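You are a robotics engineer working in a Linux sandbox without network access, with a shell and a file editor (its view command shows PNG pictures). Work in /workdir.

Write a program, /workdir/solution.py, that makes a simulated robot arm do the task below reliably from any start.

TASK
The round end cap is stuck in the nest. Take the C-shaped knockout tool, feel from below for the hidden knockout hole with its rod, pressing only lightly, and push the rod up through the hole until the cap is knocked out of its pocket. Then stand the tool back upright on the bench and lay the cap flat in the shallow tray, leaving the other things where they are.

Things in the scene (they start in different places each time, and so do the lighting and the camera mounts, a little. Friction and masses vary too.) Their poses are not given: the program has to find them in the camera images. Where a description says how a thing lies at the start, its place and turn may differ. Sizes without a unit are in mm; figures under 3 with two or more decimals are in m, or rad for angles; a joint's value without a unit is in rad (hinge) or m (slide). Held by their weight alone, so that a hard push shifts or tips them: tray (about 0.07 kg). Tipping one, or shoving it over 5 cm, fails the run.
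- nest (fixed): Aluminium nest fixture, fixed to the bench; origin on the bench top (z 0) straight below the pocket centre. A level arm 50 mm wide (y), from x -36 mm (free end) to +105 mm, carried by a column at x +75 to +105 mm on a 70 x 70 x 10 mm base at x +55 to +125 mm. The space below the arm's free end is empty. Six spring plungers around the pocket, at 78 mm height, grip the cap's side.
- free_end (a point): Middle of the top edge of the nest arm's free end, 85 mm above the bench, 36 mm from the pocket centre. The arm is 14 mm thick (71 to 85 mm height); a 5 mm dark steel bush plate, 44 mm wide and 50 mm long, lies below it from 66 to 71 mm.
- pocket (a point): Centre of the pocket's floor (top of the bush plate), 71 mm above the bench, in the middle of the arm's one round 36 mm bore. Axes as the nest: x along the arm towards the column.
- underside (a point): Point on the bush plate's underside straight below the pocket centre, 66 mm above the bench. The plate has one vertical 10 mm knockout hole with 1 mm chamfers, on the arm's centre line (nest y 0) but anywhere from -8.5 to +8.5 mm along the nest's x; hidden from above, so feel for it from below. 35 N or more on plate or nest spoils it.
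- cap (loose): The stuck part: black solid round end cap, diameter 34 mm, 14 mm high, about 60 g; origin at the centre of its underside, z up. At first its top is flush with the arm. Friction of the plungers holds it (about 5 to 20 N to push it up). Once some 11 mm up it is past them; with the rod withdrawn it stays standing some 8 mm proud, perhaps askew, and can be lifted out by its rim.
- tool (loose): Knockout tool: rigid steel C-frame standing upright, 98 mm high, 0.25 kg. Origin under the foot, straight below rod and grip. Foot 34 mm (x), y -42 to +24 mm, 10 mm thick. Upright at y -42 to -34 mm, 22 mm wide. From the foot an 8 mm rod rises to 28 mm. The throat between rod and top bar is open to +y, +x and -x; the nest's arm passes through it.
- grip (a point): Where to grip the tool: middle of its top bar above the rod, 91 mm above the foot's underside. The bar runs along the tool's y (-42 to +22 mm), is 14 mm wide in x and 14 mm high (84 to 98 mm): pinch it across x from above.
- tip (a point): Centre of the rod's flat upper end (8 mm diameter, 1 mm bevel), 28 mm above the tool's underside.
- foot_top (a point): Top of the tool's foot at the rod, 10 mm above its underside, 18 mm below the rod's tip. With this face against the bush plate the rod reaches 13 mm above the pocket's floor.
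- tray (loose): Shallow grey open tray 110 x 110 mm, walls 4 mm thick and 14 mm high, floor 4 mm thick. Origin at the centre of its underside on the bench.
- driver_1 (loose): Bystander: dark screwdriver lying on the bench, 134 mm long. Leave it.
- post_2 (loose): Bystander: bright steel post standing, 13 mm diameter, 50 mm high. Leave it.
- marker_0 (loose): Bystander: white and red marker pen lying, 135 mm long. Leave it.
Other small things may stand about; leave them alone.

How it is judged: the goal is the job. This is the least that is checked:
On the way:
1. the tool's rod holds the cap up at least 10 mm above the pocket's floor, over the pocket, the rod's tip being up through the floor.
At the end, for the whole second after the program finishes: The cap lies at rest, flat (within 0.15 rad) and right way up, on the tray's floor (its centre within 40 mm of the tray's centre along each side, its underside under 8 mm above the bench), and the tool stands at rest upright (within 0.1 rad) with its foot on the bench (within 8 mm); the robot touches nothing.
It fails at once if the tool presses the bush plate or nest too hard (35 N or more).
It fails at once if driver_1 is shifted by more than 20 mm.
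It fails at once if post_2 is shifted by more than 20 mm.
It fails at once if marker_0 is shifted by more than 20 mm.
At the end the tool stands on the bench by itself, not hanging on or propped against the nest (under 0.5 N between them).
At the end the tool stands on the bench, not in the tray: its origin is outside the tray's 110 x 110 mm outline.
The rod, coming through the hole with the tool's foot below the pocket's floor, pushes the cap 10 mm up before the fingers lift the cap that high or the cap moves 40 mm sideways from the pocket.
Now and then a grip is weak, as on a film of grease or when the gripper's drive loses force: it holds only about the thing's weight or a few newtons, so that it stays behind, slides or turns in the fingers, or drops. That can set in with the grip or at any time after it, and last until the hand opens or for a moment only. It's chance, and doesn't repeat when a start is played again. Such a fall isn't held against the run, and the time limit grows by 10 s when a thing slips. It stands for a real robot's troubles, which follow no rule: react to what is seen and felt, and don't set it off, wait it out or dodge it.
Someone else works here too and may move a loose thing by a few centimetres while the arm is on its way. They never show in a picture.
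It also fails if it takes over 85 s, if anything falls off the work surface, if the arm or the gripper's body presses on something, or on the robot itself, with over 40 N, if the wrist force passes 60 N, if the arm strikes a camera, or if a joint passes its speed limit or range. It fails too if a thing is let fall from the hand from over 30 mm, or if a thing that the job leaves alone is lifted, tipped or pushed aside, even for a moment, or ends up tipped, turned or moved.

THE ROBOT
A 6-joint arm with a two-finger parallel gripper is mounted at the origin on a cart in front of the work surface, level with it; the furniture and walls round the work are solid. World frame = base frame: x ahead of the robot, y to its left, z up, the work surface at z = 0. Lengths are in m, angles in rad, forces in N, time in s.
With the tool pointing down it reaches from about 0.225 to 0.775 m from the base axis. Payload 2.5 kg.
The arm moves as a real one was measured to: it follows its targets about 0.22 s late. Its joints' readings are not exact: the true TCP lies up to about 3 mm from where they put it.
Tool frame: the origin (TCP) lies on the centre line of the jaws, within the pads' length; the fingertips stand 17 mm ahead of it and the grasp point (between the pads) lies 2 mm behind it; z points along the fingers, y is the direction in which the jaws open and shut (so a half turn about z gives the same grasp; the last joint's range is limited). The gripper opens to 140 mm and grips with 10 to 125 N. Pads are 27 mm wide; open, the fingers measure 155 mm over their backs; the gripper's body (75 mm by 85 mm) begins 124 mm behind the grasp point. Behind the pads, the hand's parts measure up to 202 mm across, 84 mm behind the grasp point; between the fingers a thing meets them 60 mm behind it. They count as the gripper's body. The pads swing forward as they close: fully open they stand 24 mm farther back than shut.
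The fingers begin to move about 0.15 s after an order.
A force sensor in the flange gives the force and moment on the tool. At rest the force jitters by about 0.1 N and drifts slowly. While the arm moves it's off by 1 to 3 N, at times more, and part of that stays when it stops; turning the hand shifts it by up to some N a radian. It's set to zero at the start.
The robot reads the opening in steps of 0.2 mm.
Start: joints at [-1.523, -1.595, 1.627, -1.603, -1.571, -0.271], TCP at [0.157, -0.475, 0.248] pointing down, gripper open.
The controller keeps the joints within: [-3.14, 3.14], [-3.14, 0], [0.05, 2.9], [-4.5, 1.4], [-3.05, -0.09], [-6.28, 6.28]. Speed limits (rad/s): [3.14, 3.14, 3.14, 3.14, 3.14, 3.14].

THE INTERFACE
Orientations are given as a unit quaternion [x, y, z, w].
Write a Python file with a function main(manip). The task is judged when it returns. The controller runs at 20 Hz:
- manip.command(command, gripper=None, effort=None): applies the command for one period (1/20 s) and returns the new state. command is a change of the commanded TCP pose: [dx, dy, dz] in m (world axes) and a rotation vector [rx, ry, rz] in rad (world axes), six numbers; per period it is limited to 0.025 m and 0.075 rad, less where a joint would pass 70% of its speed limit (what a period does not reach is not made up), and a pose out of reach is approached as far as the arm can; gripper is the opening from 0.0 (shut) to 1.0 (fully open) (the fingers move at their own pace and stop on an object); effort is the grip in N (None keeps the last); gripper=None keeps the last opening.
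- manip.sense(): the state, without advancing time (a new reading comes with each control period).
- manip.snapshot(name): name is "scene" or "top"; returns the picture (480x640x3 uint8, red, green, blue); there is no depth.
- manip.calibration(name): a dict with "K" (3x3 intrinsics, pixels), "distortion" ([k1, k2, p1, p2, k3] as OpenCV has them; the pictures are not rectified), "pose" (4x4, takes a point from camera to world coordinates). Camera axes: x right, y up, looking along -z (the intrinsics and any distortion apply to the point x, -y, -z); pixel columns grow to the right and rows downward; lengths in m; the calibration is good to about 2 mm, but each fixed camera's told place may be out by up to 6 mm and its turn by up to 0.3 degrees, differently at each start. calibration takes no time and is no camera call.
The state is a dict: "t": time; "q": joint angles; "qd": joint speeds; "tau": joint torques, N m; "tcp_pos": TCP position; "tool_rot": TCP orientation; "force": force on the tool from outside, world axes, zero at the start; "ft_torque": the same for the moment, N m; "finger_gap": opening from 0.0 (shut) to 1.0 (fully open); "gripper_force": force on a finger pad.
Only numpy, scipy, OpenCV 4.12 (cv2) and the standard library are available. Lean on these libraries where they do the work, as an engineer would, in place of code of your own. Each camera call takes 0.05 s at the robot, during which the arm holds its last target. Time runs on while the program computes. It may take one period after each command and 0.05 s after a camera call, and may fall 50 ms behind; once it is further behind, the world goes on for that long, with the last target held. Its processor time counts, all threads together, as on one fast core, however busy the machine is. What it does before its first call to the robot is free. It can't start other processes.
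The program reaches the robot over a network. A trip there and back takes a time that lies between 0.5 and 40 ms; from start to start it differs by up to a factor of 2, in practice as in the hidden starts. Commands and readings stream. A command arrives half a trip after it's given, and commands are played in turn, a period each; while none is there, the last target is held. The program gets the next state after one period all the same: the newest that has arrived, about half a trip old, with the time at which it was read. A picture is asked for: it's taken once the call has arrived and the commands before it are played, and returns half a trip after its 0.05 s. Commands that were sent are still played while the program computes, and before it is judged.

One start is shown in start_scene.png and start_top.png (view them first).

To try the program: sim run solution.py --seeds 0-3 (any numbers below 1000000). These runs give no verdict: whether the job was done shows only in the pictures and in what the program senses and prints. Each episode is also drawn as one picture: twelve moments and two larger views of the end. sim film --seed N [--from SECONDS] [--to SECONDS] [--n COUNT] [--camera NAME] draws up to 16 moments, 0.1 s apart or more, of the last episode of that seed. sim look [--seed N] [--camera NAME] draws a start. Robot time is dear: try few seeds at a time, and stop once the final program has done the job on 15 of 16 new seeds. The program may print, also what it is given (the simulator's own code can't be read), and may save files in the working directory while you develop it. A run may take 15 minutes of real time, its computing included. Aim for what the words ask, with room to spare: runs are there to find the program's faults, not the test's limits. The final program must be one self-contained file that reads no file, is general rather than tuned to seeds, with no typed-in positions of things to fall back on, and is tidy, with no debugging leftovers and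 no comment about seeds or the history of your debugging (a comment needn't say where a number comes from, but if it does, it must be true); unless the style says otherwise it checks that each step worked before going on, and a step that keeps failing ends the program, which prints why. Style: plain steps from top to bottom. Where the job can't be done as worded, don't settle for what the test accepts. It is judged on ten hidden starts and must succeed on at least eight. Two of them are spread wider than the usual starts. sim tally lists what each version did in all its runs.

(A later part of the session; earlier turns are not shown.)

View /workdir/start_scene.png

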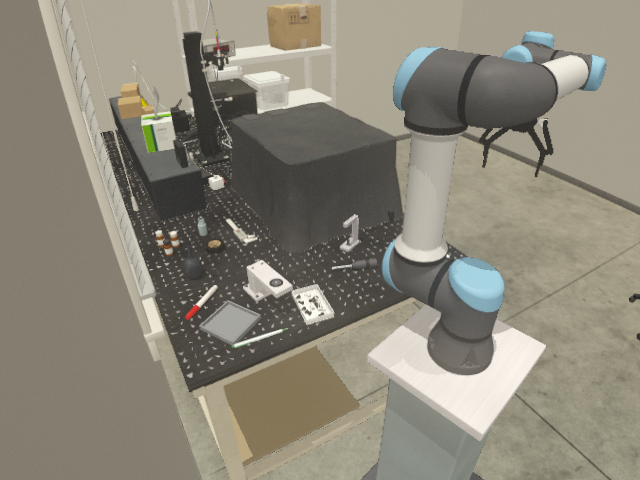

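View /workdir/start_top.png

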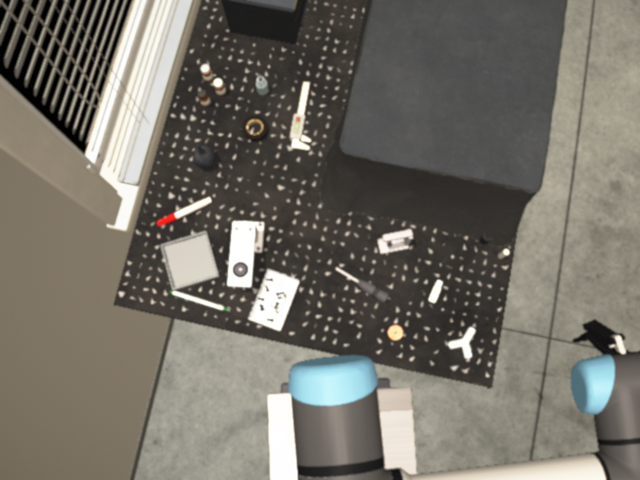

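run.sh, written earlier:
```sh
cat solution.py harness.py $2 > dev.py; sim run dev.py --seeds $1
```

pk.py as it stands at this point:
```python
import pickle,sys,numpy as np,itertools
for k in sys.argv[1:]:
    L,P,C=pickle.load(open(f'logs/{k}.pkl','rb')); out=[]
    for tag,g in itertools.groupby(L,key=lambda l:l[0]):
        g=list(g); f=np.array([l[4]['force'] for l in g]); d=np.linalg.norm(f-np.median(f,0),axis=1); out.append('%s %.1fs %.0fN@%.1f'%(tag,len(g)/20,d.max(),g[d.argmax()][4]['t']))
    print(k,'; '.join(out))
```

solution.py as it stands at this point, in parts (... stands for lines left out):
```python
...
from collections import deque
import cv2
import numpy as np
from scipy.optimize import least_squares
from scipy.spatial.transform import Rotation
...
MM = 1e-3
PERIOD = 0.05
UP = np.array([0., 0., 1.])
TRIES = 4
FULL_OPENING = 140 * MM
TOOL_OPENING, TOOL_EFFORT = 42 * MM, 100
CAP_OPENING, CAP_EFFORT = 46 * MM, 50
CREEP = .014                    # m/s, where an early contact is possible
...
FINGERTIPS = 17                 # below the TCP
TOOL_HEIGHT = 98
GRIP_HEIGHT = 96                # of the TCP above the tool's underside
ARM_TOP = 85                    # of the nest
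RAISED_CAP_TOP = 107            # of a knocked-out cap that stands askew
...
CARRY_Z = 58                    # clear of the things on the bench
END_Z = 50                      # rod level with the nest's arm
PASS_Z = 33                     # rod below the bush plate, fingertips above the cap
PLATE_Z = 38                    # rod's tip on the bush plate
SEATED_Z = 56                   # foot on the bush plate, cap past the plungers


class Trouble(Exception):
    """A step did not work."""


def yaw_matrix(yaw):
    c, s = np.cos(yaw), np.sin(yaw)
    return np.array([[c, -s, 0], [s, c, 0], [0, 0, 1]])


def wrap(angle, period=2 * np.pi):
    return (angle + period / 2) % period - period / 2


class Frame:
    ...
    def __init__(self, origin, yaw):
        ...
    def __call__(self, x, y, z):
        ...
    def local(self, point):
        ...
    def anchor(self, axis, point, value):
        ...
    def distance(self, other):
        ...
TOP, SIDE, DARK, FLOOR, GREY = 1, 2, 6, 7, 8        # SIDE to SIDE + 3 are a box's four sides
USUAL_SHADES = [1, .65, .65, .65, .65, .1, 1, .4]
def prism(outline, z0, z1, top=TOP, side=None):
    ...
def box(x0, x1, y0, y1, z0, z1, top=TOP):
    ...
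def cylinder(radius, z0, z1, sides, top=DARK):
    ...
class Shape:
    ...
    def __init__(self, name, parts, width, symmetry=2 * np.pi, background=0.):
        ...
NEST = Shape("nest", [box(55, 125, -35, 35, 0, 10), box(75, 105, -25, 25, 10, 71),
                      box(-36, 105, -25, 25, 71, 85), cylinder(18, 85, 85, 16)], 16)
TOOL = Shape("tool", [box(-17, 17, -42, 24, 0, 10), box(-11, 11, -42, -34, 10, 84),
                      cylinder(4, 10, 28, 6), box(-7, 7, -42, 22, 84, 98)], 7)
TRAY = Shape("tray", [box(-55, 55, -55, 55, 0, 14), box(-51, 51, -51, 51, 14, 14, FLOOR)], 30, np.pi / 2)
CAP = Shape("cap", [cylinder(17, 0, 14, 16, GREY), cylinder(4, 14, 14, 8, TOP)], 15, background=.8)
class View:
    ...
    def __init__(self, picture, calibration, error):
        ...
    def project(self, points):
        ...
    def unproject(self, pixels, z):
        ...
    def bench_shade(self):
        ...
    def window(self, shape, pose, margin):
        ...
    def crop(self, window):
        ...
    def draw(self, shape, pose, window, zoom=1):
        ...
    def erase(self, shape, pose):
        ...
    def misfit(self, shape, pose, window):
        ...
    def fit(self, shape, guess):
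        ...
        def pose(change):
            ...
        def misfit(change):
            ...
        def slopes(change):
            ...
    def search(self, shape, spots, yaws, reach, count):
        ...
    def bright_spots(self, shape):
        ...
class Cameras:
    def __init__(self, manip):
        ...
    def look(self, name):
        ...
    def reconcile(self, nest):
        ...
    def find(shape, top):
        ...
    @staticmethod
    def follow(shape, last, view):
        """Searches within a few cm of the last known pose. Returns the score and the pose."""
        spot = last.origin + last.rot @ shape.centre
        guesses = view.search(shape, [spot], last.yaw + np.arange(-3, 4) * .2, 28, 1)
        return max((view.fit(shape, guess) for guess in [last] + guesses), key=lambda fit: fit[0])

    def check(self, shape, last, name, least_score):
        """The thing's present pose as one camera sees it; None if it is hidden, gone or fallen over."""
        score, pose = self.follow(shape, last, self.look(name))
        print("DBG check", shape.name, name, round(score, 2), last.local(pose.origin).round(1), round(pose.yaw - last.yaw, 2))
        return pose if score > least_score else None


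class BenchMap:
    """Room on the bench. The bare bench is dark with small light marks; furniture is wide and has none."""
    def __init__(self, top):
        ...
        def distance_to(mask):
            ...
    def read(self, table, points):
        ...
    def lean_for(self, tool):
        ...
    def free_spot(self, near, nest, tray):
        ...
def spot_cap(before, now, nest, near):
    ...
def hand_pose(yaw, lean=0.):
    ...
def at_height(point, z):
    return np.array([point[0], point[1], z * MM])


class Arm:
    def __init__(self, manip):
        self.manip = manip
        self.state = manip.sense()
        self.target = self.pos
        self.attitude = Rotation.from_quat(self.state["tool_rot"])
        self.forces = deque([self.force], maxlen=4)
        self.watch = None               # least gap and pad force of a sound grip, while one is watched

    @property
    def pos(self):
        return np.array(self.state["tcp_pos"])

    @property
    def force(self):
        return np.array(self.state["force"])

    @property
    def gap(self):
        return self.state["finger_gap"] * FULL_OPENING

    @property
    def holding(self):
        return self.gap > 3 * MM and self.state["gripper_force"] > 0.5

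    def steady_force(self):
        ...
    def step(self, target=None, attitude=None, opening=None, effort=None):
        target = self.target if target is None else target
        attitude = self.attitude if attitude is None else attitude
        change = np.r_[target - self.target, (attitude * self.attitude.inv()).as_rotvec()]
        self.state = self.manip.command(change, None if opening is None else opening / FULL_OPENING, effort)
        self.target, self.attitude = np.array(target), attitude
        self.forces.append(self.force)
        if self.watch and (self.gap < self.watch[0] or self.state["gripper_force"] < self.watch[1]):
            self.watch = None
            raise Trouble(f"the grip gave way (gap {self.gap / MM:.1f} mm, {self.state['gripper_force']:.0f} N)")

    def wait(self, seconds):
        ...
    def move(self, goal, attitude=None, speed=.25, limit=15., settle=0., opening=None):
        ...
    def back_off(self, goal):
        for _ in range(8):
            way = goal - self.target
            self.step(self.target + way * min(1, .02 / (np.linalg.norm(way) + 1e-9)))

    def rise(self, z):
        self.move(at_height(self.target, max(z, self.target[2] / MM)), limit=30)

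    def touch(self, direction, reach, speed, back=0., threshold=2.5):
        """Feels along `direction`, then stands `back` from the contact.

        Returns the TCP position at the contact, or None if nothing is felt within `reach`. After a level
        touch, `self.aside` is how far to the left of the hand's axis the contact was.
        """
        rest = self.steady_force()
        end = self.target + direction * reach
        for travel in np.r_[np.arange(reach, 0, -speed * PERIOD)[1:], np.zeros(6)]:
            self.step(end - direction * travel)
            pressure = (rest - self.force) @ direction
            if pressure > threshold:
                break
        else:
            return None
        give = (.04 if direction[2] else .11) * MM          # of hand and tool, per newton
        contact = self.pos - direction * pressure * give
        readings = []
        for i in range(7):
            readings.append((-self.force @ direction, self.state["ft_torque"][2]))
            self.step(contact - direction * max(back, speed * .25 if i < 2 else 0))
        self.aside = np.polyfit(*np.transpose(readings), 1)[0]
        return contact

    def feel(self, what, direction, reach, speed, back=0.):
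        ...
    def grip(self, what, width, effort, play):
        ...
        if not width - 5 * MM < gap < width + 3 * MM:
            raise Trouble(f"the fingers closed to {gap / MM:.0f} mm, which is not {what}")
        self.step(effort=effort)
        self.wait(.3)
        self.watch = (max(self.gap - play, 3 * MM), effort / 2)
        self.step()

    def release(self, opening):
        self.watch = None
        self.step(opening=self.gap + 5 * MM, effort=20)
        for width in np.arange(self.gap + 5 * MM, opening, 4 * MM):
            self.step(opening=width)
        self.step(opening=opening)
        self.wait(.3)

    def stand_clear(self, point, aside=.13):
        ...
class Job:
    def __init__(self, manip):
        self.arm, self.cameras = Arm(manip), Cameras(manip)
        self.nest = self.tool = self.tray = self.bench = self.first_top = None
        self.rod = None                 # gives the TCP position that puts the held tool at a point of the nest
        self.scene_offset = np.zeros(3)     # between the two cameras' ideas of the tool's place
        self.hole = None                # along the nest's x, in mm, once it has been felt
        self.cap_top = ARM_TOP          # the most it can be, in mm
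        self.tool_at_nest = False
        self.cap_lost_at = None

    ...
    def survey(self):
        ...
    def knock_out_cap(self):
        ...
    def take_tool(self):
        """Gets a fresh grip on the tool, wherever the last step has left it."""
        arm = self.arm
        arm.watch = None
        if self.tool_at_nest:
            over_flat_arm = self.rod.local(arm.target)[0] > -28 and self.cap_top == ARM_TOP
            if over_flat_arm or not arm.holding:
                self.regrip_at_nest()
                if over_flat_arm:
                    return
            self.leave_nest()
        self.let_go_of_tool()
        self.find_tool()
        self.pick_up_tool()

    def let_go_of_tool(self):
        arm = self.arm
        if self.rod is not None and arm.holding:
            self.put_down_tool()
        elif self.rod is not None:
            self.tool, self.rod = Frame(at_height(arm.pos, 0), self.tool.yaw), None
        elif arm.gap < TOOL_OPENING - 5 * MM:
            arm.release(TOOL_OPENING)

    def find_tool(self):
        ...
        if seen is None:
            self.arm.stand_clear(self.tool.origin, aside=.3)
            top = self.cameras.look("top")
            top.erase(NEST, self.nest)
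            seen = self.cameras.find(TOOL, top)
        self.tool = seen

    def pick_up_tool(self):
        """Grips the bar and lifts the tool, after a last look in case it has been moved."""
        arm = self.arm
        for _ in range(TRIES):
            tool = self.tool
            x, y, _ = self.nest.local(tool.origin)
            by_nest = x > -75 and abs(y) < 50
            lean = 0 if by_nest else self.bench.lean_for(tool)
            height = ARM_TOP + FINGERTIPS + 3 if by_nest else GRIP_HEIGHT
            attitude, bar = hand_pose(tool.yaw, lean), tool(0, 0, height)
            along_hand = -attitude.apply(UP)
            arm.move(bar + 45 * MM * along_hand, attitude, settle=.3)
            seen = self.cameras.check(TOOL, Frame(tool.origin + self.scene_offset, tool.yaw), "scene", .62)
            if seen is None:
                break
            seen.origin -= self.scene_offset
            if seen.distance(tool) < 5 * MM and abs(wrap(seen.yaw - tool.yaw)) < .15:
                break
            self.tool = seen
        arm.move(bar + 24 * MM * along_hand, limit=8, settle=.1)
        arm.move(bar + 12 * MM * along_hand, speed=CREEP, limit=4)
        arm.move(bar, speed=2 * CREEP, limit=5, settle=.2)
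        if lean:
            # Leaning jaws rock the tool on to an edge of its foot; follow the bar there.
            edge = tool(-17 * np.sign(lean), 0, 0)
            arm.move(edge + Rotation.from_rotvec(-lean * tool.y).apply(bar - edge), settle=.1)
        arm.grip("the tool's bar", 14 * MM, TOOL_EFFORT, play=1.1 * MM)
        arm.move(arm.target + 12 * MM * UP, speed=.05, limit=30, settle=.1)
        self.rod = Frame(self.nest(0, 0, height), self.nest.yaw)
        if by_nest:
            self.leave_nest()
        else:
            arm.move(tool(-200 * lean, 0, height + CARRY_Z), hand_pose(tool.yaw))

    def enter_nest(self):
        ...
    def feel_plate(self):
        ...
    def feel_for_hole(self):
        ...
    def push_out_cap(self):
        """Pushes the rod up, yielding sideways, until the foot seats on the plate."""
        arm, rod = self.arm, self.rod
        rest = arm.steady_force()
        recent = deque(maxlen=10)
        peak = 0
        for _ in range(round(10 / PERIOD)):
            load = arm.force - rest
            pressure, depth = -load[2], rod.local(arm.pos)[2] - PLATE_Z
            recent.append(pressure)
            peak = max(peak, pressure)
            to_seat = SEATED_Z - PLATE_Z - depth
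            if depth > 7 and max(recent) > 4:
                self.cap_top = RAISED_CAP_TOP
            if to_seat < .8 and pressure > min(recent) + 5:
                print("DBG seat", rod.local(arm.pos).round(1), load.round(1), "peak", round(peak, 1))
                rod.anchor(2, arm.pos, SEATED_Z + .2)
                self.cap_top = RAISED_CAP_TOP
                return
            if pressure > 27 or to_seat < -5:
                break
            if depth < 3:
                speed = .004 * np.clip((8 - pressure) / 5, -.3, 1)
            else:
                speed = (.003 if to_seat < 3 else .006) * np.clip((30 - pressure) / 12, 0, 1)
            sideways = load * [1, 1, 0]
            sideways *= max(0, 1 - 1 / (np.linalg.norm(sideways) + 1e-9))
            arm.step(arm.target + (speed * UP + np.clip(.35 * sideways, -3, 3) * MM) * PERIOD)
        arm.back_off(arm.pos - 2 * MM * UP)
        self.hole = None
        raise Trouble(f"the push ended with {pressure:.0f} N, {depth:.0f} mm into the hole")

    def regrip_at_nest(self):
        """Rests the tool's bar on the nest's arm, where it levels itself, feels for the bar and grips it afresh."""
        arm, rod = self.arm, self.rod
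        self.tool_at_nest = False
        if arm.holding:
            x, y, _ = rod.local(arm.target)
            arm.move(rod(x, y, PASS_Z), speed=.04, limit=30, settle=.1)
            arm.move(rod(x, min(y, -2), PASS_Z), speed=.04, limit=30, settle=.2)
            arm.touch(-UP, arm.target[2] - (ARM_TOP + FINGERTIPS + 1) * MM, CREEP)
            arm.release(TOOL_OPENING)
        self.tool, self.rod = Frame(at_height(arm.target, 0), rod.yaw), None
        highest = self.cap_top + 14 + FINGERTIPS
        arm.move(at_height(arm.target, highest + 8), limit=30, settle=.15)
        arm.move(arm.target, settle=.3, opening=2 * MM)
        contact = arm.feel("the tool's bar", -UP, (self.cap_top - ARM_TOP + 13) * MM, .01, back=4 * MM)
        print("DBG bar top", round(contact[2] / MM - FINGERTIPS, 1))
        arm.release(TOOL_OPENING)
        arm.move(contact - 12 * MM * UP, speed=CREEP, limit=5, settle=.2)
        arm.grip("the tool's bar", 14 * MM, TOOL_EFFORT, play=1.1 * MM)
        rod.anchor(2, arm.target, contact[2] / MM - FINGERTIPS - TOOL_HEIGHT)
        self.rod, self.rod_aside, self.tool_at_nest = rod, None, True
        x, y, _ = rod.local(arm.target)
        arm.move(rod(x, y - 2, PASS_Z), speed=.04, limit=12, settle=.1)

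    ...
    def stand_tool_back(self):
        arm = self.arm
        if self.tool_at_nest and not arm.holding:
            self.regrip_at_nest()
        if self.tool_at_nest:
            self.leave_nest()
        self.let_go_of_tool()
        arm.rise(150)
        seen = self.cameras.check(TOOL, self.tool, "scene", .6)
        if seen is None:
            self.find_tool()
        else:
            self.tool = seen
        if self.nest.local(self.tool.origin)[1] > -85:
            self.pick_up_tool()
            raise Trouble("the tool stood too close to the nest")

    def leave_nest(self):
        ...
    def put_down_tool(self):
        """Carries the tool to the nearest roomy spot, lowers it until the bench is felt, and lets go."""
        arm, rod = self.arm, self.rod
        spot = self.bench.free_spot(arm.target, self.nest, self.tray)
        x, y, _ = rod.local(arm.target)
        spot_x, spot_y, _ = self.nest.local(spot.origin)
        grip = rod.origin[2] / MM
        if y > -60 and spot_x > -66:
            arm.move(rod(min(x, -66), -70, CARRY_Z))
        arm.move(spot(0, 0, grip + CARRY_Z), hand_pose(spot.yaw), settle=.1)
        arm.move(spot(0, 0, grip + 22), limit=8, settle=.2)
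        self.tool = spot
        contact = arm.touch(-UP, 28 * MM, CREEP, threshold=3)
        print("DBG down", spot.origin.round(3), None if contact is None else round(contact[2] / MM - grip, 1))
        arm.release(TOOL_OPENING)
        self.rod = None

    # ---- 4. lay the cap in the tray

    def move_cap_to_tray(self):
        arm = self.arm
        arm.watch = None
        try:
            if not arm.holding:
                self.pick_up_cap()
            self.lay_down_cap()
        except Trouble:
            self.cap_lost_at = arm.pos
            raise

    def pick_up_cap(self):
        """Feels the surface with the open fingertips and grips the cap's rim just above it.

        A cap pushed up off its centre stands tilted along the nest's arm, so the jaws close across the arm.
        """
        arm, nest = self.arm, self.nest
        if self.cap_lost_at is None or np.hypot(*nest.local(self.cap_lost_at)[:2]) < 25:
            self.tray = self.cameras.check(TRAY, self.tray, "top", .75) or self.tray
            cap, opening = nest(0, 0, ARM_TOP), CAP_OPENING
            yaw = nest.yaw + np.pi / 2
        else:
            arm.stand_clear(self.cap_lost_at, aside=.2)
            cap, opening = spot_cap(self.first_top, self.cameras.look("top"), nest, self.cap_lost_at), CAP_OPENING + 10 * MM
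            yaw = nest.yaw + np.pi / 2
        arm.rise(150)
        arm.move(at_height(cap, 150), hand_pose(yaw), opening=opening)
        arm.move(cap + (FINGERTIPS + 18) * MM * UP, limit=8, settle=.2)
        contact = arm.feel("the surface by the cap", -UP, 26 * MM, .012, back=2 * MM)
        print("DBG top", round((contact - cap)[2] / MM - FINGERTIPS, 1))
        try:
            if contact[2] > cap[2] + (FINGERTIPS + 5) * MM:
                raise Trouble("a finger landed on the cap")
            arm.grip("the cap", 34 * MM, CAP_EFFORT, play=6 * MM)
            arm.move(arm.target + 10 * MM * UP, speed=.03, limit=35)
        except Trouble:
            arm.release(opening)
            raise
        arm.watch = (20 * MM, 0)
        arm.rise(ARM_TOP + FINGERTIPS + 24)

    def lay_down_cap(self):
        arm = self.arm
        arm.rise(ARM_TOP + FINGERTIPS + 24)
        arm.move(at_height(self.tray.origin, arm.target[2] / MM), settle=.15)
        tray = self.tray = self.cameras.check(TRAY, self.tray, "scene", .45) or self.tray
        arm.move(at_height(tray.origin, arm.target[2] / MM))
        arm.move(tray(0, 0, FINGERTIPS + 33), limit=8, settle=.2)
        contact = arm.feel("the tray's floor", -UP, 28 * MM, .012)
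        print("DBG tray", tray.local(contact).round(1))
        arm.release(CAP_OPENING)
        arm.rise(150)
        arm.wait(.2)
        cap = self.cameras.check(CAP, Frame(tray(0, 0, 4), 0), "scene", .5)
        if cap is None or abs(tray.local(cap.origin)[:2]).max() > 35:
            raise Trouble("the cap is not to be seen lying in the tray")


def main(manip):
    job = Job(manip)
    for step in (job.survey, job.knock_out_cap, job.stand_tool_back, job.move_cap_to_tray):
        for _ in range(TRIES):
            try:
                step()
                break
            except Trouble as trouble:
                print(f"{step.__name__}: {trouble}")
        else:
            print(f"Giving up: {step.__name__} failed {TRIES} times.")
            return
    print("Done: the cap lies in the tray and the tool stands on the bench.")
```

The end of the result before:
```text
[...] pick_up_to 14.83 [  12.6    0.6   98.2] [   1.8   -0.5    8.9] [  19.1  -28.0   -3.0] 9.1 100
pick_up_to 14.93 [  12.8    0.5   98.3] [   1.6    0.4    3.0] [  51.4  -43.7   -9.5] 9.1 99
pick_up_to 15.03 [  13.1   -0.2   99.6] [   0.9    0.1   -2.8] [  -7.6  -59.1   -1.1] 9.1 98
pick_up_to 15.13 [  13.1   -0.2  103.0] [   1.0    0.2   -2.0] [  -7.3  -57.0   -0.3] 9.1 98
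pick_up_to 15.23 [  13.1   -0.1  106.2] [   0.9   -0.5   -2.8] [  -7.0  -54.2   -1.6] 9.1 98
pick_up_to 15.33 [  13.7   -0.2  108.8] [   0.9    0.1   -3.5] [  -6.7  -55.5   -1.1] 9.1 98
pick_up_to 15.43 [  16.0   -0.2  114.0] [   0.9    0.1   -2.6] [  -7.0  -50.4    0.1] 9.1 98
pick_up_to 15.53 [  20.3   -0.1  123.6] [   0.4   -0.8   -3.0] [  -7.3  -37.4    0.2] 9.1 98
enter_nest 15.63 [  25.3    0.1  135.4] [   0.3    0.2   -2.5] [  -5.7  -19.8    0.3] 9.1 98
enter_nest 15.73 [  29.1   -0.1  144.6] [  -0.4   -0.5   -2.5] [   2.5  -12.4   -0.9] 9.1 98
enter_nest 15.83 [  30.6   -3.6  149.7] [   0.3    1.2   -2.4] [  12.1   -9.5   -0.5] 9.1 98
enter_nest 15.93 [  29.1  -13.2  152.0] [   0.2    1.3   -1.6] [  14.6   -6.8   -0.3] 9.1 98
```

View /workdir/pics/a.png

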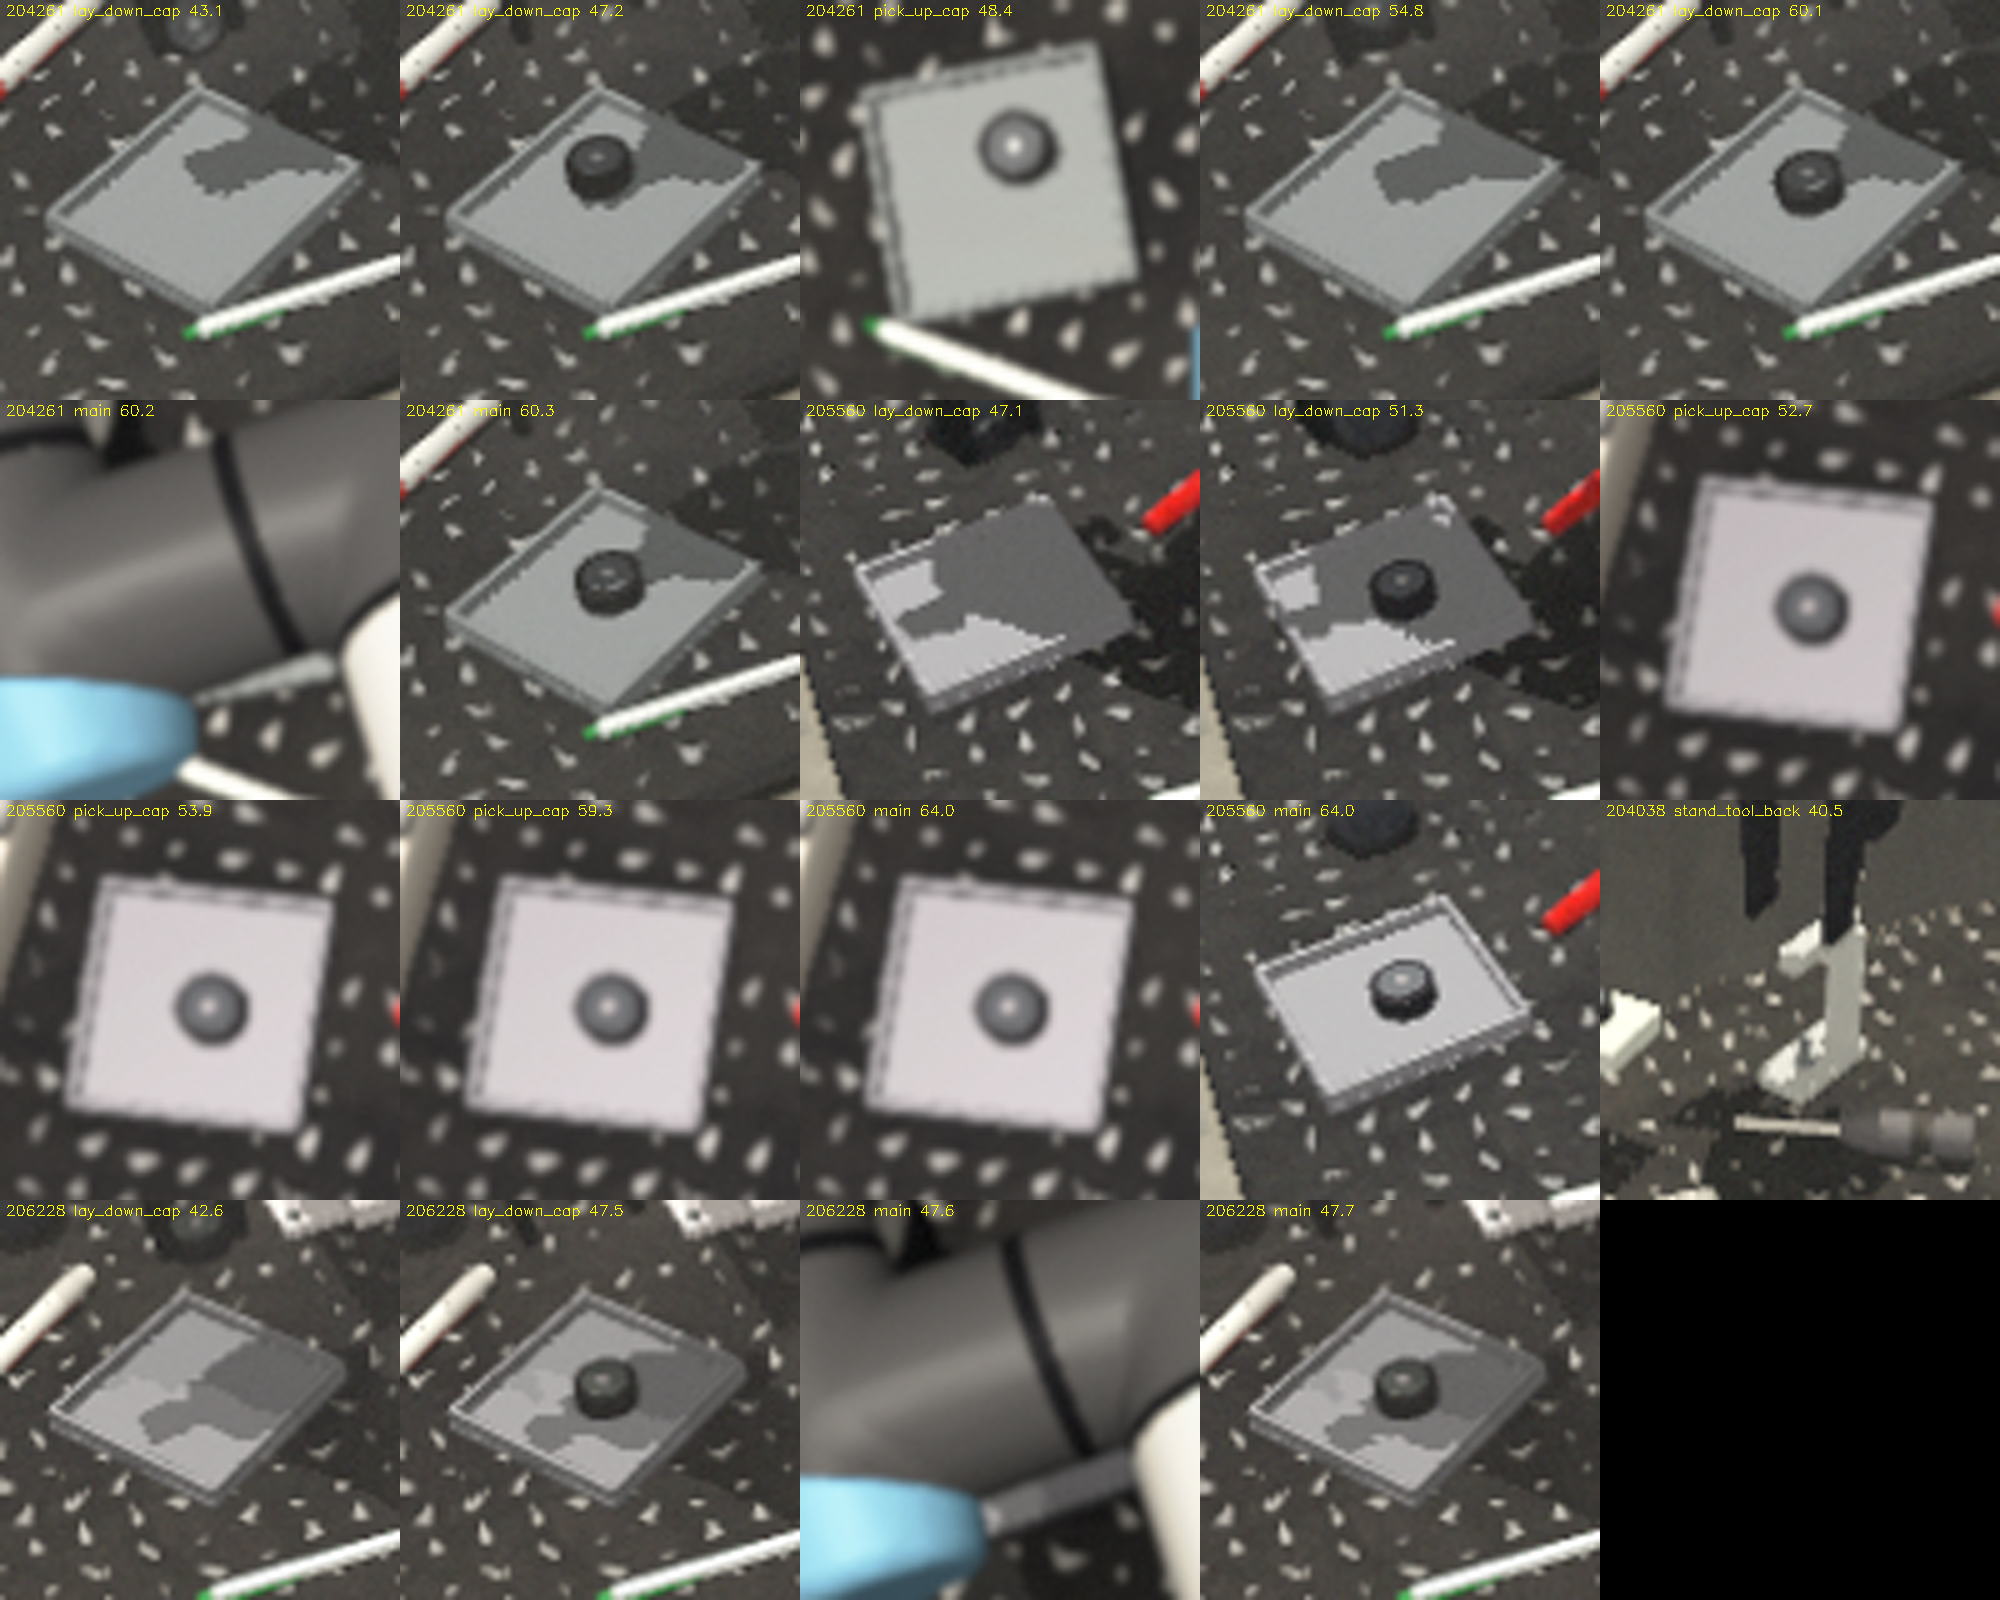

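```bash
cd /workdir; python3 - <<'E'
s=open('solution.py').read()
def rep(a,b,n=1):
    global s
    assert s.count(a)>=1,a
    s=s.replace(a,b)
def between(a,b,new):
    global s
    i=s.index(a); j=s.index(b,i); s=s[:i]+new+s[j:]
rep('''    """A step did not work."""
''','''    """A step did not work."""


class Slip(Trouble):
    """The grip has gone weak, or the thing has slid in it."""
''')
rep('''    @property
    def holding(self):''','''    @property
    def width(self):
        """The gap with the fingers' bending allowed for; it shrinks as a thing slides towards their tips."""
        return self.gap + self.state["gripper_force"] * .05 * MM

    @property
    def holding(self):''')
rep("# least gap and pad force","# least width and pad force")
between("        if self.watch and","    def wait",'''        if self.watch and (self.width < self.watch[0] or self.state["gripper_force"] < self.watch[1]):
            self.watch = None
            raise Slip(f"the grip gave way (width {self.width / MM:.1f} mm, {self.state['gripper_force']:.0f} N)")

''')
between("    def touch(self","    def release",'''    def touch(self, direction, reach, speed, back=0., hurry=0.):
        """Feels along `direction`, over the first `hurry` of the way at creeping speed, then stands `back`.

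        Returns the TCP position at the contact, or None if nothing is felt within `reach`. After a level
        touch, `self.aside` is how far to the left of the hand's axis the contact was.
        """
        rest, start = self.steady_force(), self.target
        for travel in np.r_[np.arange(0, hurry, CREEP * PERIOD), np.arange(hurry, reach, speed * PERIOD), [reach] * 6]:
            self.step(start + direction * travel)
            pressure = (rest - self.force) @ direction
            if pressure > 2.5:
                break
        else:
            return None
        give = (.04 if direction[2] else .11) * MM          # of hand and tool, per newton
        contact = self.pos - direction * pressure * give
        readings = []
        for i in range(7):
            readings.append((-self.force @ direction, self.state["ft_torque"][2]))
            self.step(contact - direction * max(back, speed * .25 if i < 2 else 0))
        self.aside = np.polyfit(*np.transpose(readings), 1)[0]
        return contact

    def feel(self, what, direction, reach, speed, back=0., hurry=0.):
        contact = self.touch(direction, reach, speed, back, hurry)
        if contact is None:
            raise Trouble(f"did not feel {what}")
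        return contact

    def feel_between_jaws(self, width):
        """Closes until one finger meets a thing of this width. Returns its offset from the jaws' middle."""
        jaws, fingers = self.attitude.apply([0, 1, 0]), self.attitude.apply(UP)
        rest = np.array(self.state["ft_torque"])
        for opening in np.r_[np.arange(self.gap, width, -2 * MM), [width] * 4]:
            self.step(opening=opening, effort=20)
            moment = (self.state["ft_torque"] - rest) @ np.cross(fingers, jaws)
            if abs(moment) > .1:
                gap = self.gap + 1 * MM
                self.step(opening=gap + 2 * MM)
                return jaws * np.sign(moment) * max(gap - width, 0) / 2
        raise Trouble("felt nothing between the fingers")

    def grip(self, what, width, effort, play):
        """Closes gently, yields sideways, checks the gap and tightens.

        From then on every step checks that the grip keeps its force and narrows by less than `play`.
        """
        rest = self.steady_force()
        for opening in np.arange(self.gap, width - 8 * MM, -3 * MM):
            self.step(opening=opening, effort=20)
        self.step(opening=0)
        self.wait(.15)
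        jaws, before = self.attitude.apply([0, 1, 0]), self.target
        for _ in range(25):
            push = (self.force - rest) @ jaws
            if abs(push) < 3:
                break
            self.step(self.target + jaws * np.clip(push, -10, 10) * .6 * MM * PERIOD)
        print("DBG grip", what, round(self.width / MM, 1), (self.force - rest).round(1), "yield", round((self.target - before) @ jaws / MM, 1))
        if abs(self.width - width) > 3.5 * MM:
            raise Trouble(f"the fingers closed to {self.width / MM:.0f} mm, which is not {what}")
        for force in np.linspace(20, effort, 6)[1:]:
            self.step(self.target + .15 * MM * UP, effort=force)        # the pads swing forward under load
        self.wait(.25)
        print("DBG tight", round(self.width / MM, 1), (self.force - rest).round(1))
        self.watch = (max(self.width - play, width * .6), .7 * effort)
        self.step()

''')
between("        if self.tool_at_nest:\n            over_flat","        self.let_go_of_tool()",'''        if self.tool_at_nest:
            over_flat_arm = self.rod.local(arm.target)[0] > -28 and self.cap_top == ARM_TOP
            fresh = over_flat_arm or not arm.holding
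            if fresh:
                self.regrip_at_nest()
            if not over_flat_arm:
                self.leave_nest()
            if fresh:
                return
''')
between("        arm.move(bar, speed=2 * CREEP","        self.rod = Frame(",'''        arm.move(bar, speed=2 * CREEP, limit=5, settle=.3)
        for attempt in range(1, TRIES + 1):
            # A bar pinched off centre tips the tool and wedges askew, so the hand centres on it first.
            offset = arm.feel_between_jaws((14 + 14 * abs(lean)) * MM)
            print("DBG offset", tool.local(tool.origin + offset).round(1), "lean", lean)
            bar = bar + tool.x * (offset @ tool.x)
            # Leaning jaws rock the tool on to an edge of its foot; the hand follows the bar there.
            edge = at_height(bar, 0) - tool.x * 17 * MM * np.sign(lean)
            rocked = edge + Rotation.from_rotvec(-lean * tool.y).apply(bar - edge)
            arm.move(rocked, speed=.04, settle=.15)
            try:
                arm.grip("the tool's bar", 14 * MM, TOOL_EFFORT, play=1.1 * MM)
                arm.move(arm.target + 12 * MM * UP, speed=.04, limit=30, settle=.1)
                break
            except Slip as slip:
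                print(f"pick_up_tool: {slip}")
                if not arm.holding or attempt == TRIES:
                    raise
                arm.touch(-UP, max(arm.target[2] - rocked[2], 0), CREEP)
                arm.release(TOOL_OPENING)
                arm.move(bar, speed=.04, settle=.4)
''')
rep('''                self.cap_top = RAISED_CAP_TOP
                return
''','''                arm.step(arm.pos - 1 * MM * UP)
                self.cap_top = RAISED_CAP_TOP
                return
''')
between("        self.tool_at_nest = False\n        if arm.holding:","    # ---- 3.",'''        x, y, z = rod.local(arm.target)
        if arm.holding:
            arm.move(rod(x, y, min(z, PASS_Z)), speed=.04, limit=30, settle=.1)
            arm.move(rod(x, min(y, -2), min(z, PASS_Z)), speed=.04, limit=30, settle=.2)
            reach = max(arm.target[2] - (ARM_TOP + FINGERTIPS + 2) * MM, 0)
            arm.touch(-UP, reach, .01)
            arm.release(TOOL_OPENING)
        arm.move(at_height(arm.target, self.cap_top + 14 + FINGERTIPS + 6), limit=30, settle=.15)
        arm.move(arm.target, settle=.3, opening=2 * MM)
        contact = arm.touch(-UP, (self.cap_top - ARM_TOP + 11) * MM, .008, back=3 * MM)
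        if contact is None:
            self.tool, self.rod, self.tool_at_nest = Frame(at_height(arm.target, 0), rod.yaw), None, False
            raise Trouble("did not feel the tool's bar")
        print("DBG bar top", round(contact[2] / MM - FINGERTIPS, 1))
        arm.release(TOOL_OPENING)
        arm.move(contact - 12 * MM * UP, speed=CREEP, limit=5, settle=.2)
        rod.anchor(2, arm.target, contact[2] / MM - FINGERTIPS - TOOL_HEIGHT)
        self.rod_aside = None
        arm.grip("the tool's bar", 14 * MM, TOOL_EFFORT, play=1.1 * MM)
        x, y, _ = rod.local(arm.target)
        arm.move(rod(x, y - 2, PASS_Z), speed=.04, limit=12, settle=.1)

''')
between('''        arm.rise(150)
        seen = self''',"        if self.nest.local(self.tool.origin)[1]",'''        self.find_tool()
''')
rep("arm.touch(-UP, 28 * MM, CREEP, threshold=3)","arm.touch(-UP, 28 * MM, .006, hurry=18 * MM)")
between("    def move_cap_to_tray","def main",'''    def move_cap_to_tray(self):
        arm = self.arm
        arm.watch = None
        if not arm.holding:
            if self.cap_left_at is None or np.hypot(*self.nest.local(self.cap_left_at)[:2]) < 25:
                self.tray = self.cameras.check(TRAY, self.tray, "top", .75) or self.tray
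                self.pick_up_cap(self.nest(0, 0, ARM_TOP), CAP_OPENING)
            elif self.cap_is_in_tray():
                return
            else:
                arm.stand_clear(self.cap_left_at, aside=.22)
                cap = spot_cap(self.first_top, self.cameras.look("top"), self.nest, self.cap_left_at)
                self.pick_up_cap(cap, CAP_OPENING + 12 * MM)
        try:
            self.lay_down_cap()
        finally:
            self.cap_left_at = arm.pos
        if not self.cap_is_in_tray():
            raise Trouble("the cap is not to be seen lying face up in the tray")

    def pick_up_cap(self, cap, opening):
        """Feels the surface at `cap` with the open fingertips and grips the cap's rim just above it.

        A cap pushed up off its centre stands tilted along the nest's arm, so the jaws close across the arm.
        """
        arm = self.arm
        arm.rise(135)
        arm.move(at_height(cap, 135), hand_pose(self.nest.yaw + np.pi / 2), opening=opening)
        arm.move(cap + (FINGERTIPS + 18) * MM * UP, limit=8, settle=.2)
        contact = arm.feel("the surface by the cap", -UP, 26 * MM, .005, back=2 * MM, hurry=14 * MM)
        print("DBG top", round((contact - cap)[2] / MM - FINGERTIPS, 1))
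        try:
            if contact[2] > cap[2] + (FINGERTIPS + 7) * MM:
                raise Trouble("a finger landed on the cap")
            arm.grip("the cap", 34 * MM, CAP_EFFORT, play=6 * MM)
            arm.move(arm.target + 10 * MM * UP, speed=.03, limit=35)
        except Trouble:
            arm.release(opening)
            raise

    def lay_down_cap(self):
        """The tray is the nearest safe place for the cap, so only an empty hand stops the carry."""
        arm = self.arm
        arm.watch = (20 * MM, 0)
        arm.rise(ARM_TOP + FINGERTIPS + 24)
        arm.move(at_height(self.tray.origin, arm.target[2] / MM), settle=.15)
        tray = self.tray = self.cameras.check(TRAY, self.tray, "scene", .55) or self.tray
        arm.move(at_height(tray.origin, arm.target[2] / MM))
        arm.move(tray(0, 0, FINGERTIPS + 33), limit=8, settle=.2)
        contact = arm.feel("the tray's floor", -UP, 31 * MM, .008, hurry=10 * MM)
        print("DBG tray", tray.local(contact).round(1))
        arm.release(CAP_OPENING)

    def cap_is_in_tray(self):
        self.arm.stand_clear(self.tray.origin, aside=.22)
        top = self.cameras.look("top")
        score, tray = self.cameras.follow(TRAY, self.tray, top)
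        self.tray = tray if score > .6 else self.tray
        score2, cap = self.cameras.follow(CAP, Frame(self.tray(0, 0, 4), 0), top)
        middle = np.round(top.project(cap(0, 0, 14))[0]).astype(int)
        face = top.crop((middle - 4, middle + 5))
        mark = face[3:6, 3:6].max() - np.median(face)           # the light spot on the cap's upper face
        print("DBG in tray", round(score, 2), round(score2, 2), self.tray.local(cap.origin).round(1), mark)
        return score2 > .6 and mark > 20 and abs(self.tray.local(cap.origin)[:2]).max() < 36


''')
rep("self.cap_lost_at = None","self.cap_left_at = None         # where the hand last had it")
rep("        self.tool_at_nest = False\n        self.cap_left_at","        self.rod_aside = None           # of the rod from the hand's axis, along the nest's y\n        self.tool_at_nest = False\n        self.cap_left_at")
open('solution.py','w').write(s)
E
cat > t2.py <<'E'
from solution import *
import pickle
class M:
    def __init__(s,P,C): s.P,s.C=P,C
    def snapshot(s,n): return next(p[3] for p in s.P if p[1]==n)
    def calibration(s,n): return s.C[n]
for k in '204261 204038 205560 206228 185237 190310'.split():
    L,P,C=pickle.load(open(f'logs/{k}.pkl','rb')); c=Cameras(M(P,C)); nest=c.reconcile(c.find(NEST,c.look('top'))); t=c.look('top'); t.erase(NEST,nest); tray=c.find(TRAY,t); tool=c.find(TOOL,t)
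    for sh,true,im in ((TRAY,tray,next(p[3] for p in P if p[0].startswith('lay'))),(TOOL,tool,next(p[3] for p in P if p[0].startswith('pick_up_tool') and p[1]=='scene'))):
      for cl in (300,60,30):
        v=View(im,C['scene'],c.error['scene']); v.grey=np.minimum(v.grey,v.bench_shade()+cl)
        if cl==30: v.grey=cv2.medianBlur(v.grey,3)
        r=[c.follow(sh,Frame(true(dx,dy,0),true.yaw),v) for dx,dy in((0,0),(30,10),(-20,-30))]
        print(k,sh.name,cl,v.bench_shade(),[(round(float(a),2),true.local(b.origin)[:2].round().tolist()) for a,b in r])
E
python3 t2.py
```

```text
204261 tray 300 68.0 [(0.44, [-0.0, 4.0]), (0.44, [5.0, 6.0]), (0.44, [0.0, 4.0])]
204261 tray 60 68.0 [(0.58, [1.0, 2.0]), (0.58, [0.0, 4.0]), (0.58, [1.0, 2.0])]
204261 tray 30 68.0 [(0.64, [2.0, 2.0]), (0.65, [2.0, 1.0]), (0.64, [2.0, 2.0])]
204261 tool 300 77.0 [(0.8, [-1.0, 5.0]), (0.8, [-2.0, 6.0]), (0.8, [-1.0, 6.0])]
204261 tool 60 77.0 [(0.76, [0.0, 3.0]), (0.76, [0.0, 4.0]), (0.76, [0.0, 3.0])]
204261 tool 30 77.0 [(0.7, [-0.0, 5.0]), (0.7, [0.0, 5.0]), (0.7, [0.0, 5.0])]
204038 tray 300 61.0 [(0.72, [-3.0, -1.0]), (0.72, [-5.0, -2.0]), (0.73, [-5.0, -3.0])]
204038 tray 60 61.0 [(0.71, [-4.0, -2.0]), (0.71, [-4.0, -2.0]), (0.72, [-5.0, -3.0])]
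204038 tray 30 61.0 [(0.67, [-3.0, -2.0]), (0.67, [-3.0, -2.0]), (0.67, [-5.0, -3.0])]
204038 tool 300 71.0 [(0.74, [-1.0, 1.0]), (0.74, [-1.0, 1.0]), (0.74, [-0.0, 0.0])]
204038 tool 60 71.0 [(0.7, [-0.0, 1.0]), (0.78, [-1.0, -0.0]), (0.7, [-1.0, 1.0])]
204038 tool 30 71.0 [(0.57, [-0.0, 2.0]), (0.67, [2.0, 0.0]), (0.57, [-0.0, 3.0])]
205560 tray 300 65.0 [(0.5, [-1.0, -4.0]), (0.48, [4.0, -2.0]), (0.47, [4.0, -3.0])]
205560 tray 60 65.0 [(0.58, [4.0, -3.0]), (0.57, [4.0, -3.0]), (0.57, [4.0, -3.0])]
205560 tray 30 65.0 [(0.64, [3.0, -3.0]), (0.65, [3.0, -3.0]), (0.65, [3.0, -3.0])]
205560 tool 300 66.0 [(0.71, [-11.0, 18.0]), (0.71, [-11.0, 18.0]), (0.71, [-11.0, 18.0])]
205560 tool 60 66.0 [(0.73, [-11.0, 18.0]), (0.73, [-11.0, 18.0]), (0.73, [-11.0, 18.0])]
205560 tool 30 66.0 [(0.6, [-11.0, 18.0]), (0.6, [-12.0, 18.0]), (0.61, [-11.0, 18.0])]
206228 tray 300 65.0 [(0.43, [-1.0, 5.0]), (0.41, [-1.0, 5.0]), (0.58, [-4.0, -9.0])]
206228 tray 60 65.0 [(0.59, [-0.0, 3.0]), (0.56, [-0.0, 3.0]), (0.64, [-1.0, -5.0])]
206228 tray 30 64.0 [(0.67, [1.0, 2.0]), (0.65, [0.0, 2.0]), (0.68, [-4.0, -3.0])]
206228 tool 300 80.0 [(0.69, [1.0, -1.0]), (0.69, [1.0, -0.0]), (0.7, [1.0, -1.0])]
206228 tool 60 80.0 [(0.7, [2.0, -1.0]), (0.7, [3.0, -1.0]), (0.7, [2.0, -1.0])]
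206228 tool 30 80.0 [(0.67, [1.0, -0.0]), (0.67, [1.0, -1.0]), (0.67, [1.0, -1.0])]
185237 tray 300 65.0 [(0.51, [3.0, -2.0]), (0.49, [2.0, -0.0]), (0.51, [2.0, -1.0])]
185237 tray 60 65.0 [(0.58, [1.0, 1.0]), (0.58, [1.0, 1.0]), (0.59, [1.0, 1.0])]
185237 tray 30 65.0 [(0.6, [2.0, -0.0]), (0.59, [3.0, -0.0]), (0.6, [3.0, 0.0])]
185237 tool 300 72.0 [(0.68, [0.0, -0.0]), (0.69, [1.0, -1.0]), (0.68, [1.0, -1.0])]
185237 tool 60 72.0 [(0.63, [2.0, -2.0]), (0.69, [4.0, 8.0]), (0.63, [2.0, -2.0])]
185237 tool 30 72.0 [(0.59, [2.0, -0.0]), (0.67, [2.0, 10.0]), (0.58, [2.0, 0.0])]
190310 tray 300 57.0 [(0.76, [-1.0, -0.0]), (0.76, [-1.0, 3.0]), (0.76, [-1.0, 0.0])]
190310 tray 60 57.0 [(0.72, [0.0, -2.0]), (0.72, [0.0, -2.0]), (0.72, [0.0, -2.0])]
190310 tray 30 57.0 [(0.76, [2.0, -2.0]), (0.75, [2.0, -2.0]), (0.75, [2.0, -2.0])]
190310 tool 300 62.0 [(0.7, [14.0, -1.0]), (0.7, [14.0, -1.0]), (0.7, [14.0, -1.0])]
190310 tool 60 62.0 [(0.65, [17.0, -3.0]), (0.65, [17.0, -3.0]), (0.65, [17.0, -3.0])]
190310 tool 30 61.0 [(0.53, [17.0, -2.0]), (0.53, [17.0, -2.0]), (0.54, [18.0, -1.0])]
```

```bash
cd /workdir; python3 - <<'E'
s=open('solution.py').read()
def rep(a,b,n=1):
    global s
    assert s.count(a)>=1,a
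    s=s.replace(a,b)
rep('''name, least_score):
        """The thing's present pose as one camera sees it; None if it is hidden, gone or fallen over."""
        score, pose = self.follow(shape, last, self.look(name))
''','''name, least_score, contrast=255):
        """The thing's present pose as one camera sees it; None if it is hidden, gone or fallen over.

        A low `contrast` evens out the hand's shadow on the thing.
        """
        view = self.look(name)
        view.grey = np.minimum(view.grey, view.bench_shade() + contrast)
        score, pose = self.follow(shape, last, view)
''')
rep('"scene", .55) or','"scene", .45, contrast=45) or')
rep('tool.yaw), "scene", .62)','tool.yaw), "scene", .55)')
open('solution.py','w').write(s)
E
sh run.sh 1,6,7,9 | grep -v drawn
```

```text
seed 1: ran (57.65 s, 1.27 s of it while the program computed)
  peaks (forces smoothed over 0.04 s; joint_speed as a share of its limit): {'wrist_N': 13.74, 'joint_speed': 0.27}
  printed:
    log 204038
      0.0 DBG check tool scene 0.8 [-0.6  0.7  0. ] 0.02
      0.0 DBG [(array([ 0.494,  0.09 , -0.   ]), 0.26), (array([ 0.497, -0.13 , -0.   ]), 0.17), (array([ 0.561,  0.332, -0.   ]), 1.35)] [-0.0015  0.0013 -0.    ]
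      2.9 DBG check tool top 0.79 [-0.1 -0.   0. ] 0.0
      4.1 DBG check tool scene 0.74 [ 0.2 -0.3  0. ] 0.03
      7.0 knock_out_cap: felt nothing between the fingers
      9.2 DBG check tool top 0.8 [-1.6 -0.1  0. ] 0.0
     10.3 DBG check tool scene 0.74 [-0.3  0.4  0. ] 0.05
     13.3 DBG offset [0.7 0.  0.1] lean 0.2
     14.4 DBG grip the tool's bar 14.1 [-0.3 -0.1  0.6] yield 0.0
     14.9 DBG tight 14.0 [-0.3  0.2 -0.9]
     19.7 DBG x [-36.9  -7.9  49.6] aside -8.1
     23.8 DBG y [-13.1  10.5  32.8]
     23.8 DBG nest y shift -6.6
     26.0 DBG z [-13.2   0.1  38.6]
     28.4 DBG hole -2.6 38.6
     32.8 DBG seat [-3.   0.2 56.2] [ 0.9  0.6 -6.9] peak 6.9
     39.4 DBG down [ 0.447 -0.039 -0.   ] 0.2
     41.6 DBG check tool top 0.77 [-2.5  0.4 -0. ] -0.02
     41.6 DBG check tray top 0.9 [-0.  0.  0.] -0.0
     46.4 DBG top 0.4
     46.9 DBG grip the cap 33.1 [0.1 0.3 1.3] yield 0.0
     47.4 DBG tight 32.4 [ 0.3  0.1 -0.9]
     49.5 DBG check tray scene 0.69 [-3.7 -2.  -0. ] 0.01
     53.4 DBG tray [ 0.  -0.  28.3]
     56.0 DBG in tray 0.84 0.95 [0.8 3.  4. ] 55.0
     56.0 Done: the cap lies in the tray and the tool stands on the bench.
seed 6: ran (27.3 s, 1.47 s of it while the program computed)
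  peaks (forces smoothed over 0.04 s; joint_speed as a share of its limit): {'wrist_N': 1.21, 'joint_speed': 0.45}
  printed:
    log 188427
      0.0 DBG check tool scene 0.2 [ -6.  -36.5   0. ] 0.58
      0.0 DBG [(array([ 0.474,  0.06 , -0.   ]), -0.07), (array([ 0.339, -0.319, -0.   ]), -0.45), (array([ 0.491,  0.328, -0.   ]), 1.3)] [-0.0032 -0.0004 -0.    ]
      2.5 DBG check tool top 0.88 [0. 0. 0.] 0.0
      3.8 DBG check tool scene 0.16 [-6.6 -8.6  0. ] 0.32
      6.8 knock_out_cap: felt nothing between the fingers
      8.9 DBG check tool top 0.88 [ 1.3 -0.1  0. ] -0.03
     10.2 DBG check tool scene 0.26 [ 73.9 -70.    0. ] 0.55
     13.2 knock_out_cap: felt nothing between the fingers
     15.3 DBG check tool top 0.88 [1.9 0.2 0. ] -0.04
     16.5 DBG check tool scene 0.23 [ 58.1 -56.9   0. ] 0.6
     19.5 knock_out_cap: felt nothing between the fingers
     21.6 DBG check tool top 0.87 [2.2 0.1 0. ] -0.03
     22.8 DBG check tool scene 0.24 [103.  -82.2   0. ] 0.6
     25.8 knock_out_cap: felt nothing between the fingers
     25.8 Giving up: knock_out_cap failed 4 times.
seed 7: ran (51.35 s, 1.25 s of it while the program computed)
  peaks (forces smoothed over 0.04 s; joint_speed as a share of its limit): {'wrist_N': 12.38, 'joint_speed': 0.34}
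  printed:
    log 205358
      0.0 DBG check tool scene 0.81 [-3.1  3.1  0. ] 0.01
      0.0 DBG [(array([ 0.519,  0.142, -0.   ]), -0.16), (array([ 0.491, -0.214, -0.   ]), -0.16), (array([ 0.515,  0.236, -0.   ]), 0.28)] [ 0.0056 -0.0013 -0.    ]
      2.6 DBG check tool top 0.84 [-0.  0.  0.] 0.0
      3.9 DBG check tool scene 0.63 [0.5 0.3 0. ] -0.03
      6.9 DBG offset [ 0.7 -0.   0.1] lean 0.2
      8.0 DBG grip the tool's bar 14.0 [0.1 0.3 1. ] yield 0.0
      8.5 DBG tight 14.0 [ 0.4 -0.8 -1.3]
     14.1 DBG x [-37.2  -8.   49.7] aside -2.8
     18.1 DBG y [-13.2  10.1  32.7]
     18.1 DBG nest y shift -1.8
     20.3 DBG z [-13.3  -0.   38.7]
     22.9 DBG hole -2.7 38.7
     27.2 DBG seat [-3.  -0.  55.9] [ 1.6  0.1 -6.5] peak 6.5
     33.8 DBG down [ 0.447  0.045 -0.   ] 0.8
     36.0 DBG check tool top 0.85 [-3.8 -0.5  0. ] 0.01
     36.0 DBG check tray top 0.75 [-0.9 -0.6  0. ] 0.03
     40.9 DBG top 0.4
     41.4 DBG grip the cap 33.1 [-0.2  0.4  1.4] yield 0.0
     41.9 DBG tight 32.4 [ 0.5  0.3 -1.2]
     43.3 DBG check tray scene 0.5 [ 2.7 -0.9  0. ] -0.0
     47.3 DBG tray [-0.   0.  28.2]
     49.7 DBG in tray 0.67 0.98 [0.5 1.5 4. ] 89.0
     49.7 Done: the cap lies in the tray and the tool stands on the bench.
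seed 9: ran (63.18 s, 1.36 s of it while the program computed)
  peaks (forces smoothed over 0.04 s; joint_speed as a share of its limit): {'wrist_N': 16.71, 'joint_speed': 0.5}; upsets: ['tool was moved 22 mm at 3.2 s']
  printed:
    log 178248
      0.0 DBG check tool scene 0.37 [-2.4  1.2  0. ] -0.06
      0.0 DBG [(array([ 0.505,  0.107, -0.   ]), 0.17), (array([ 0.42 , -0.269, -0.   ]), -0.49), (array([ 0.515,  0.275, -0.   ]), -0.12)] [ 0.0062 -0.0007 -0.    ]
      2.6 DBG check tool top 0.74 [-0. -0.  0.] -0.0
      3.9 DBG check tool scene 0.39 [-11.2 -21.2   0. ] 0.28
      7.0 DBG offset [-0.9 -0.   0. ] lean 0
      7.6 DBG grip the tool's bar 14.2 [0.6 0.3 1. ] yield 0.0
      8.1 DBG tight 13.7 [ 0.3 -0.2 -1.8]
     14.1 knock_out_cap: did not feel the nest's free end
     20.5 DBG bar top 100.9
     23.5 DBG grip the tool's bar 13.8 [-0.5  0.   1.5] yield 0.0
     24.0 DBG tight 12.6 [-0.1 -0.2 -0.6]
     28.6 DBG y [-13.2  16.5  32.8]
     31.2 DBG z [-13.2   0.1  40.4]
     35.0 DBG hole 4.1 38.6
     39.2 DBG seat [ 3.8  0.1 55.6] [ 1.7  0.1 -6.2] peak 6.2
     46.0 DBG down [ 0.473 -0.006 -0.   ] 1.9
     48.2 DBG check tool top 0.92 [ 0.1 -4.5 -0. ] -0.0
     48.2 DBG check tray top 0.91 [-0.  0.  0.] 0.0
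     53.0 DBG top 0.4
     54.0 DBG grip the cap 33.5 [-0.2 -2.9  1.3] yield 1.4
     54.5 DBG tight 32.4 [-0.4 -0.1 -0.1]
     56.1 DBG check tray scene 0.6 [4.4 0.7 0. ] -0.01
     59.0 DBG tray [-0.  -0.  36.9]
     61.5 DBG in tray 0.83 0.98 [5.9 4.9 4. ] 88.0
     61.5 Done: the cap lies in the tray and the tool stands on the bench.
4 run
```

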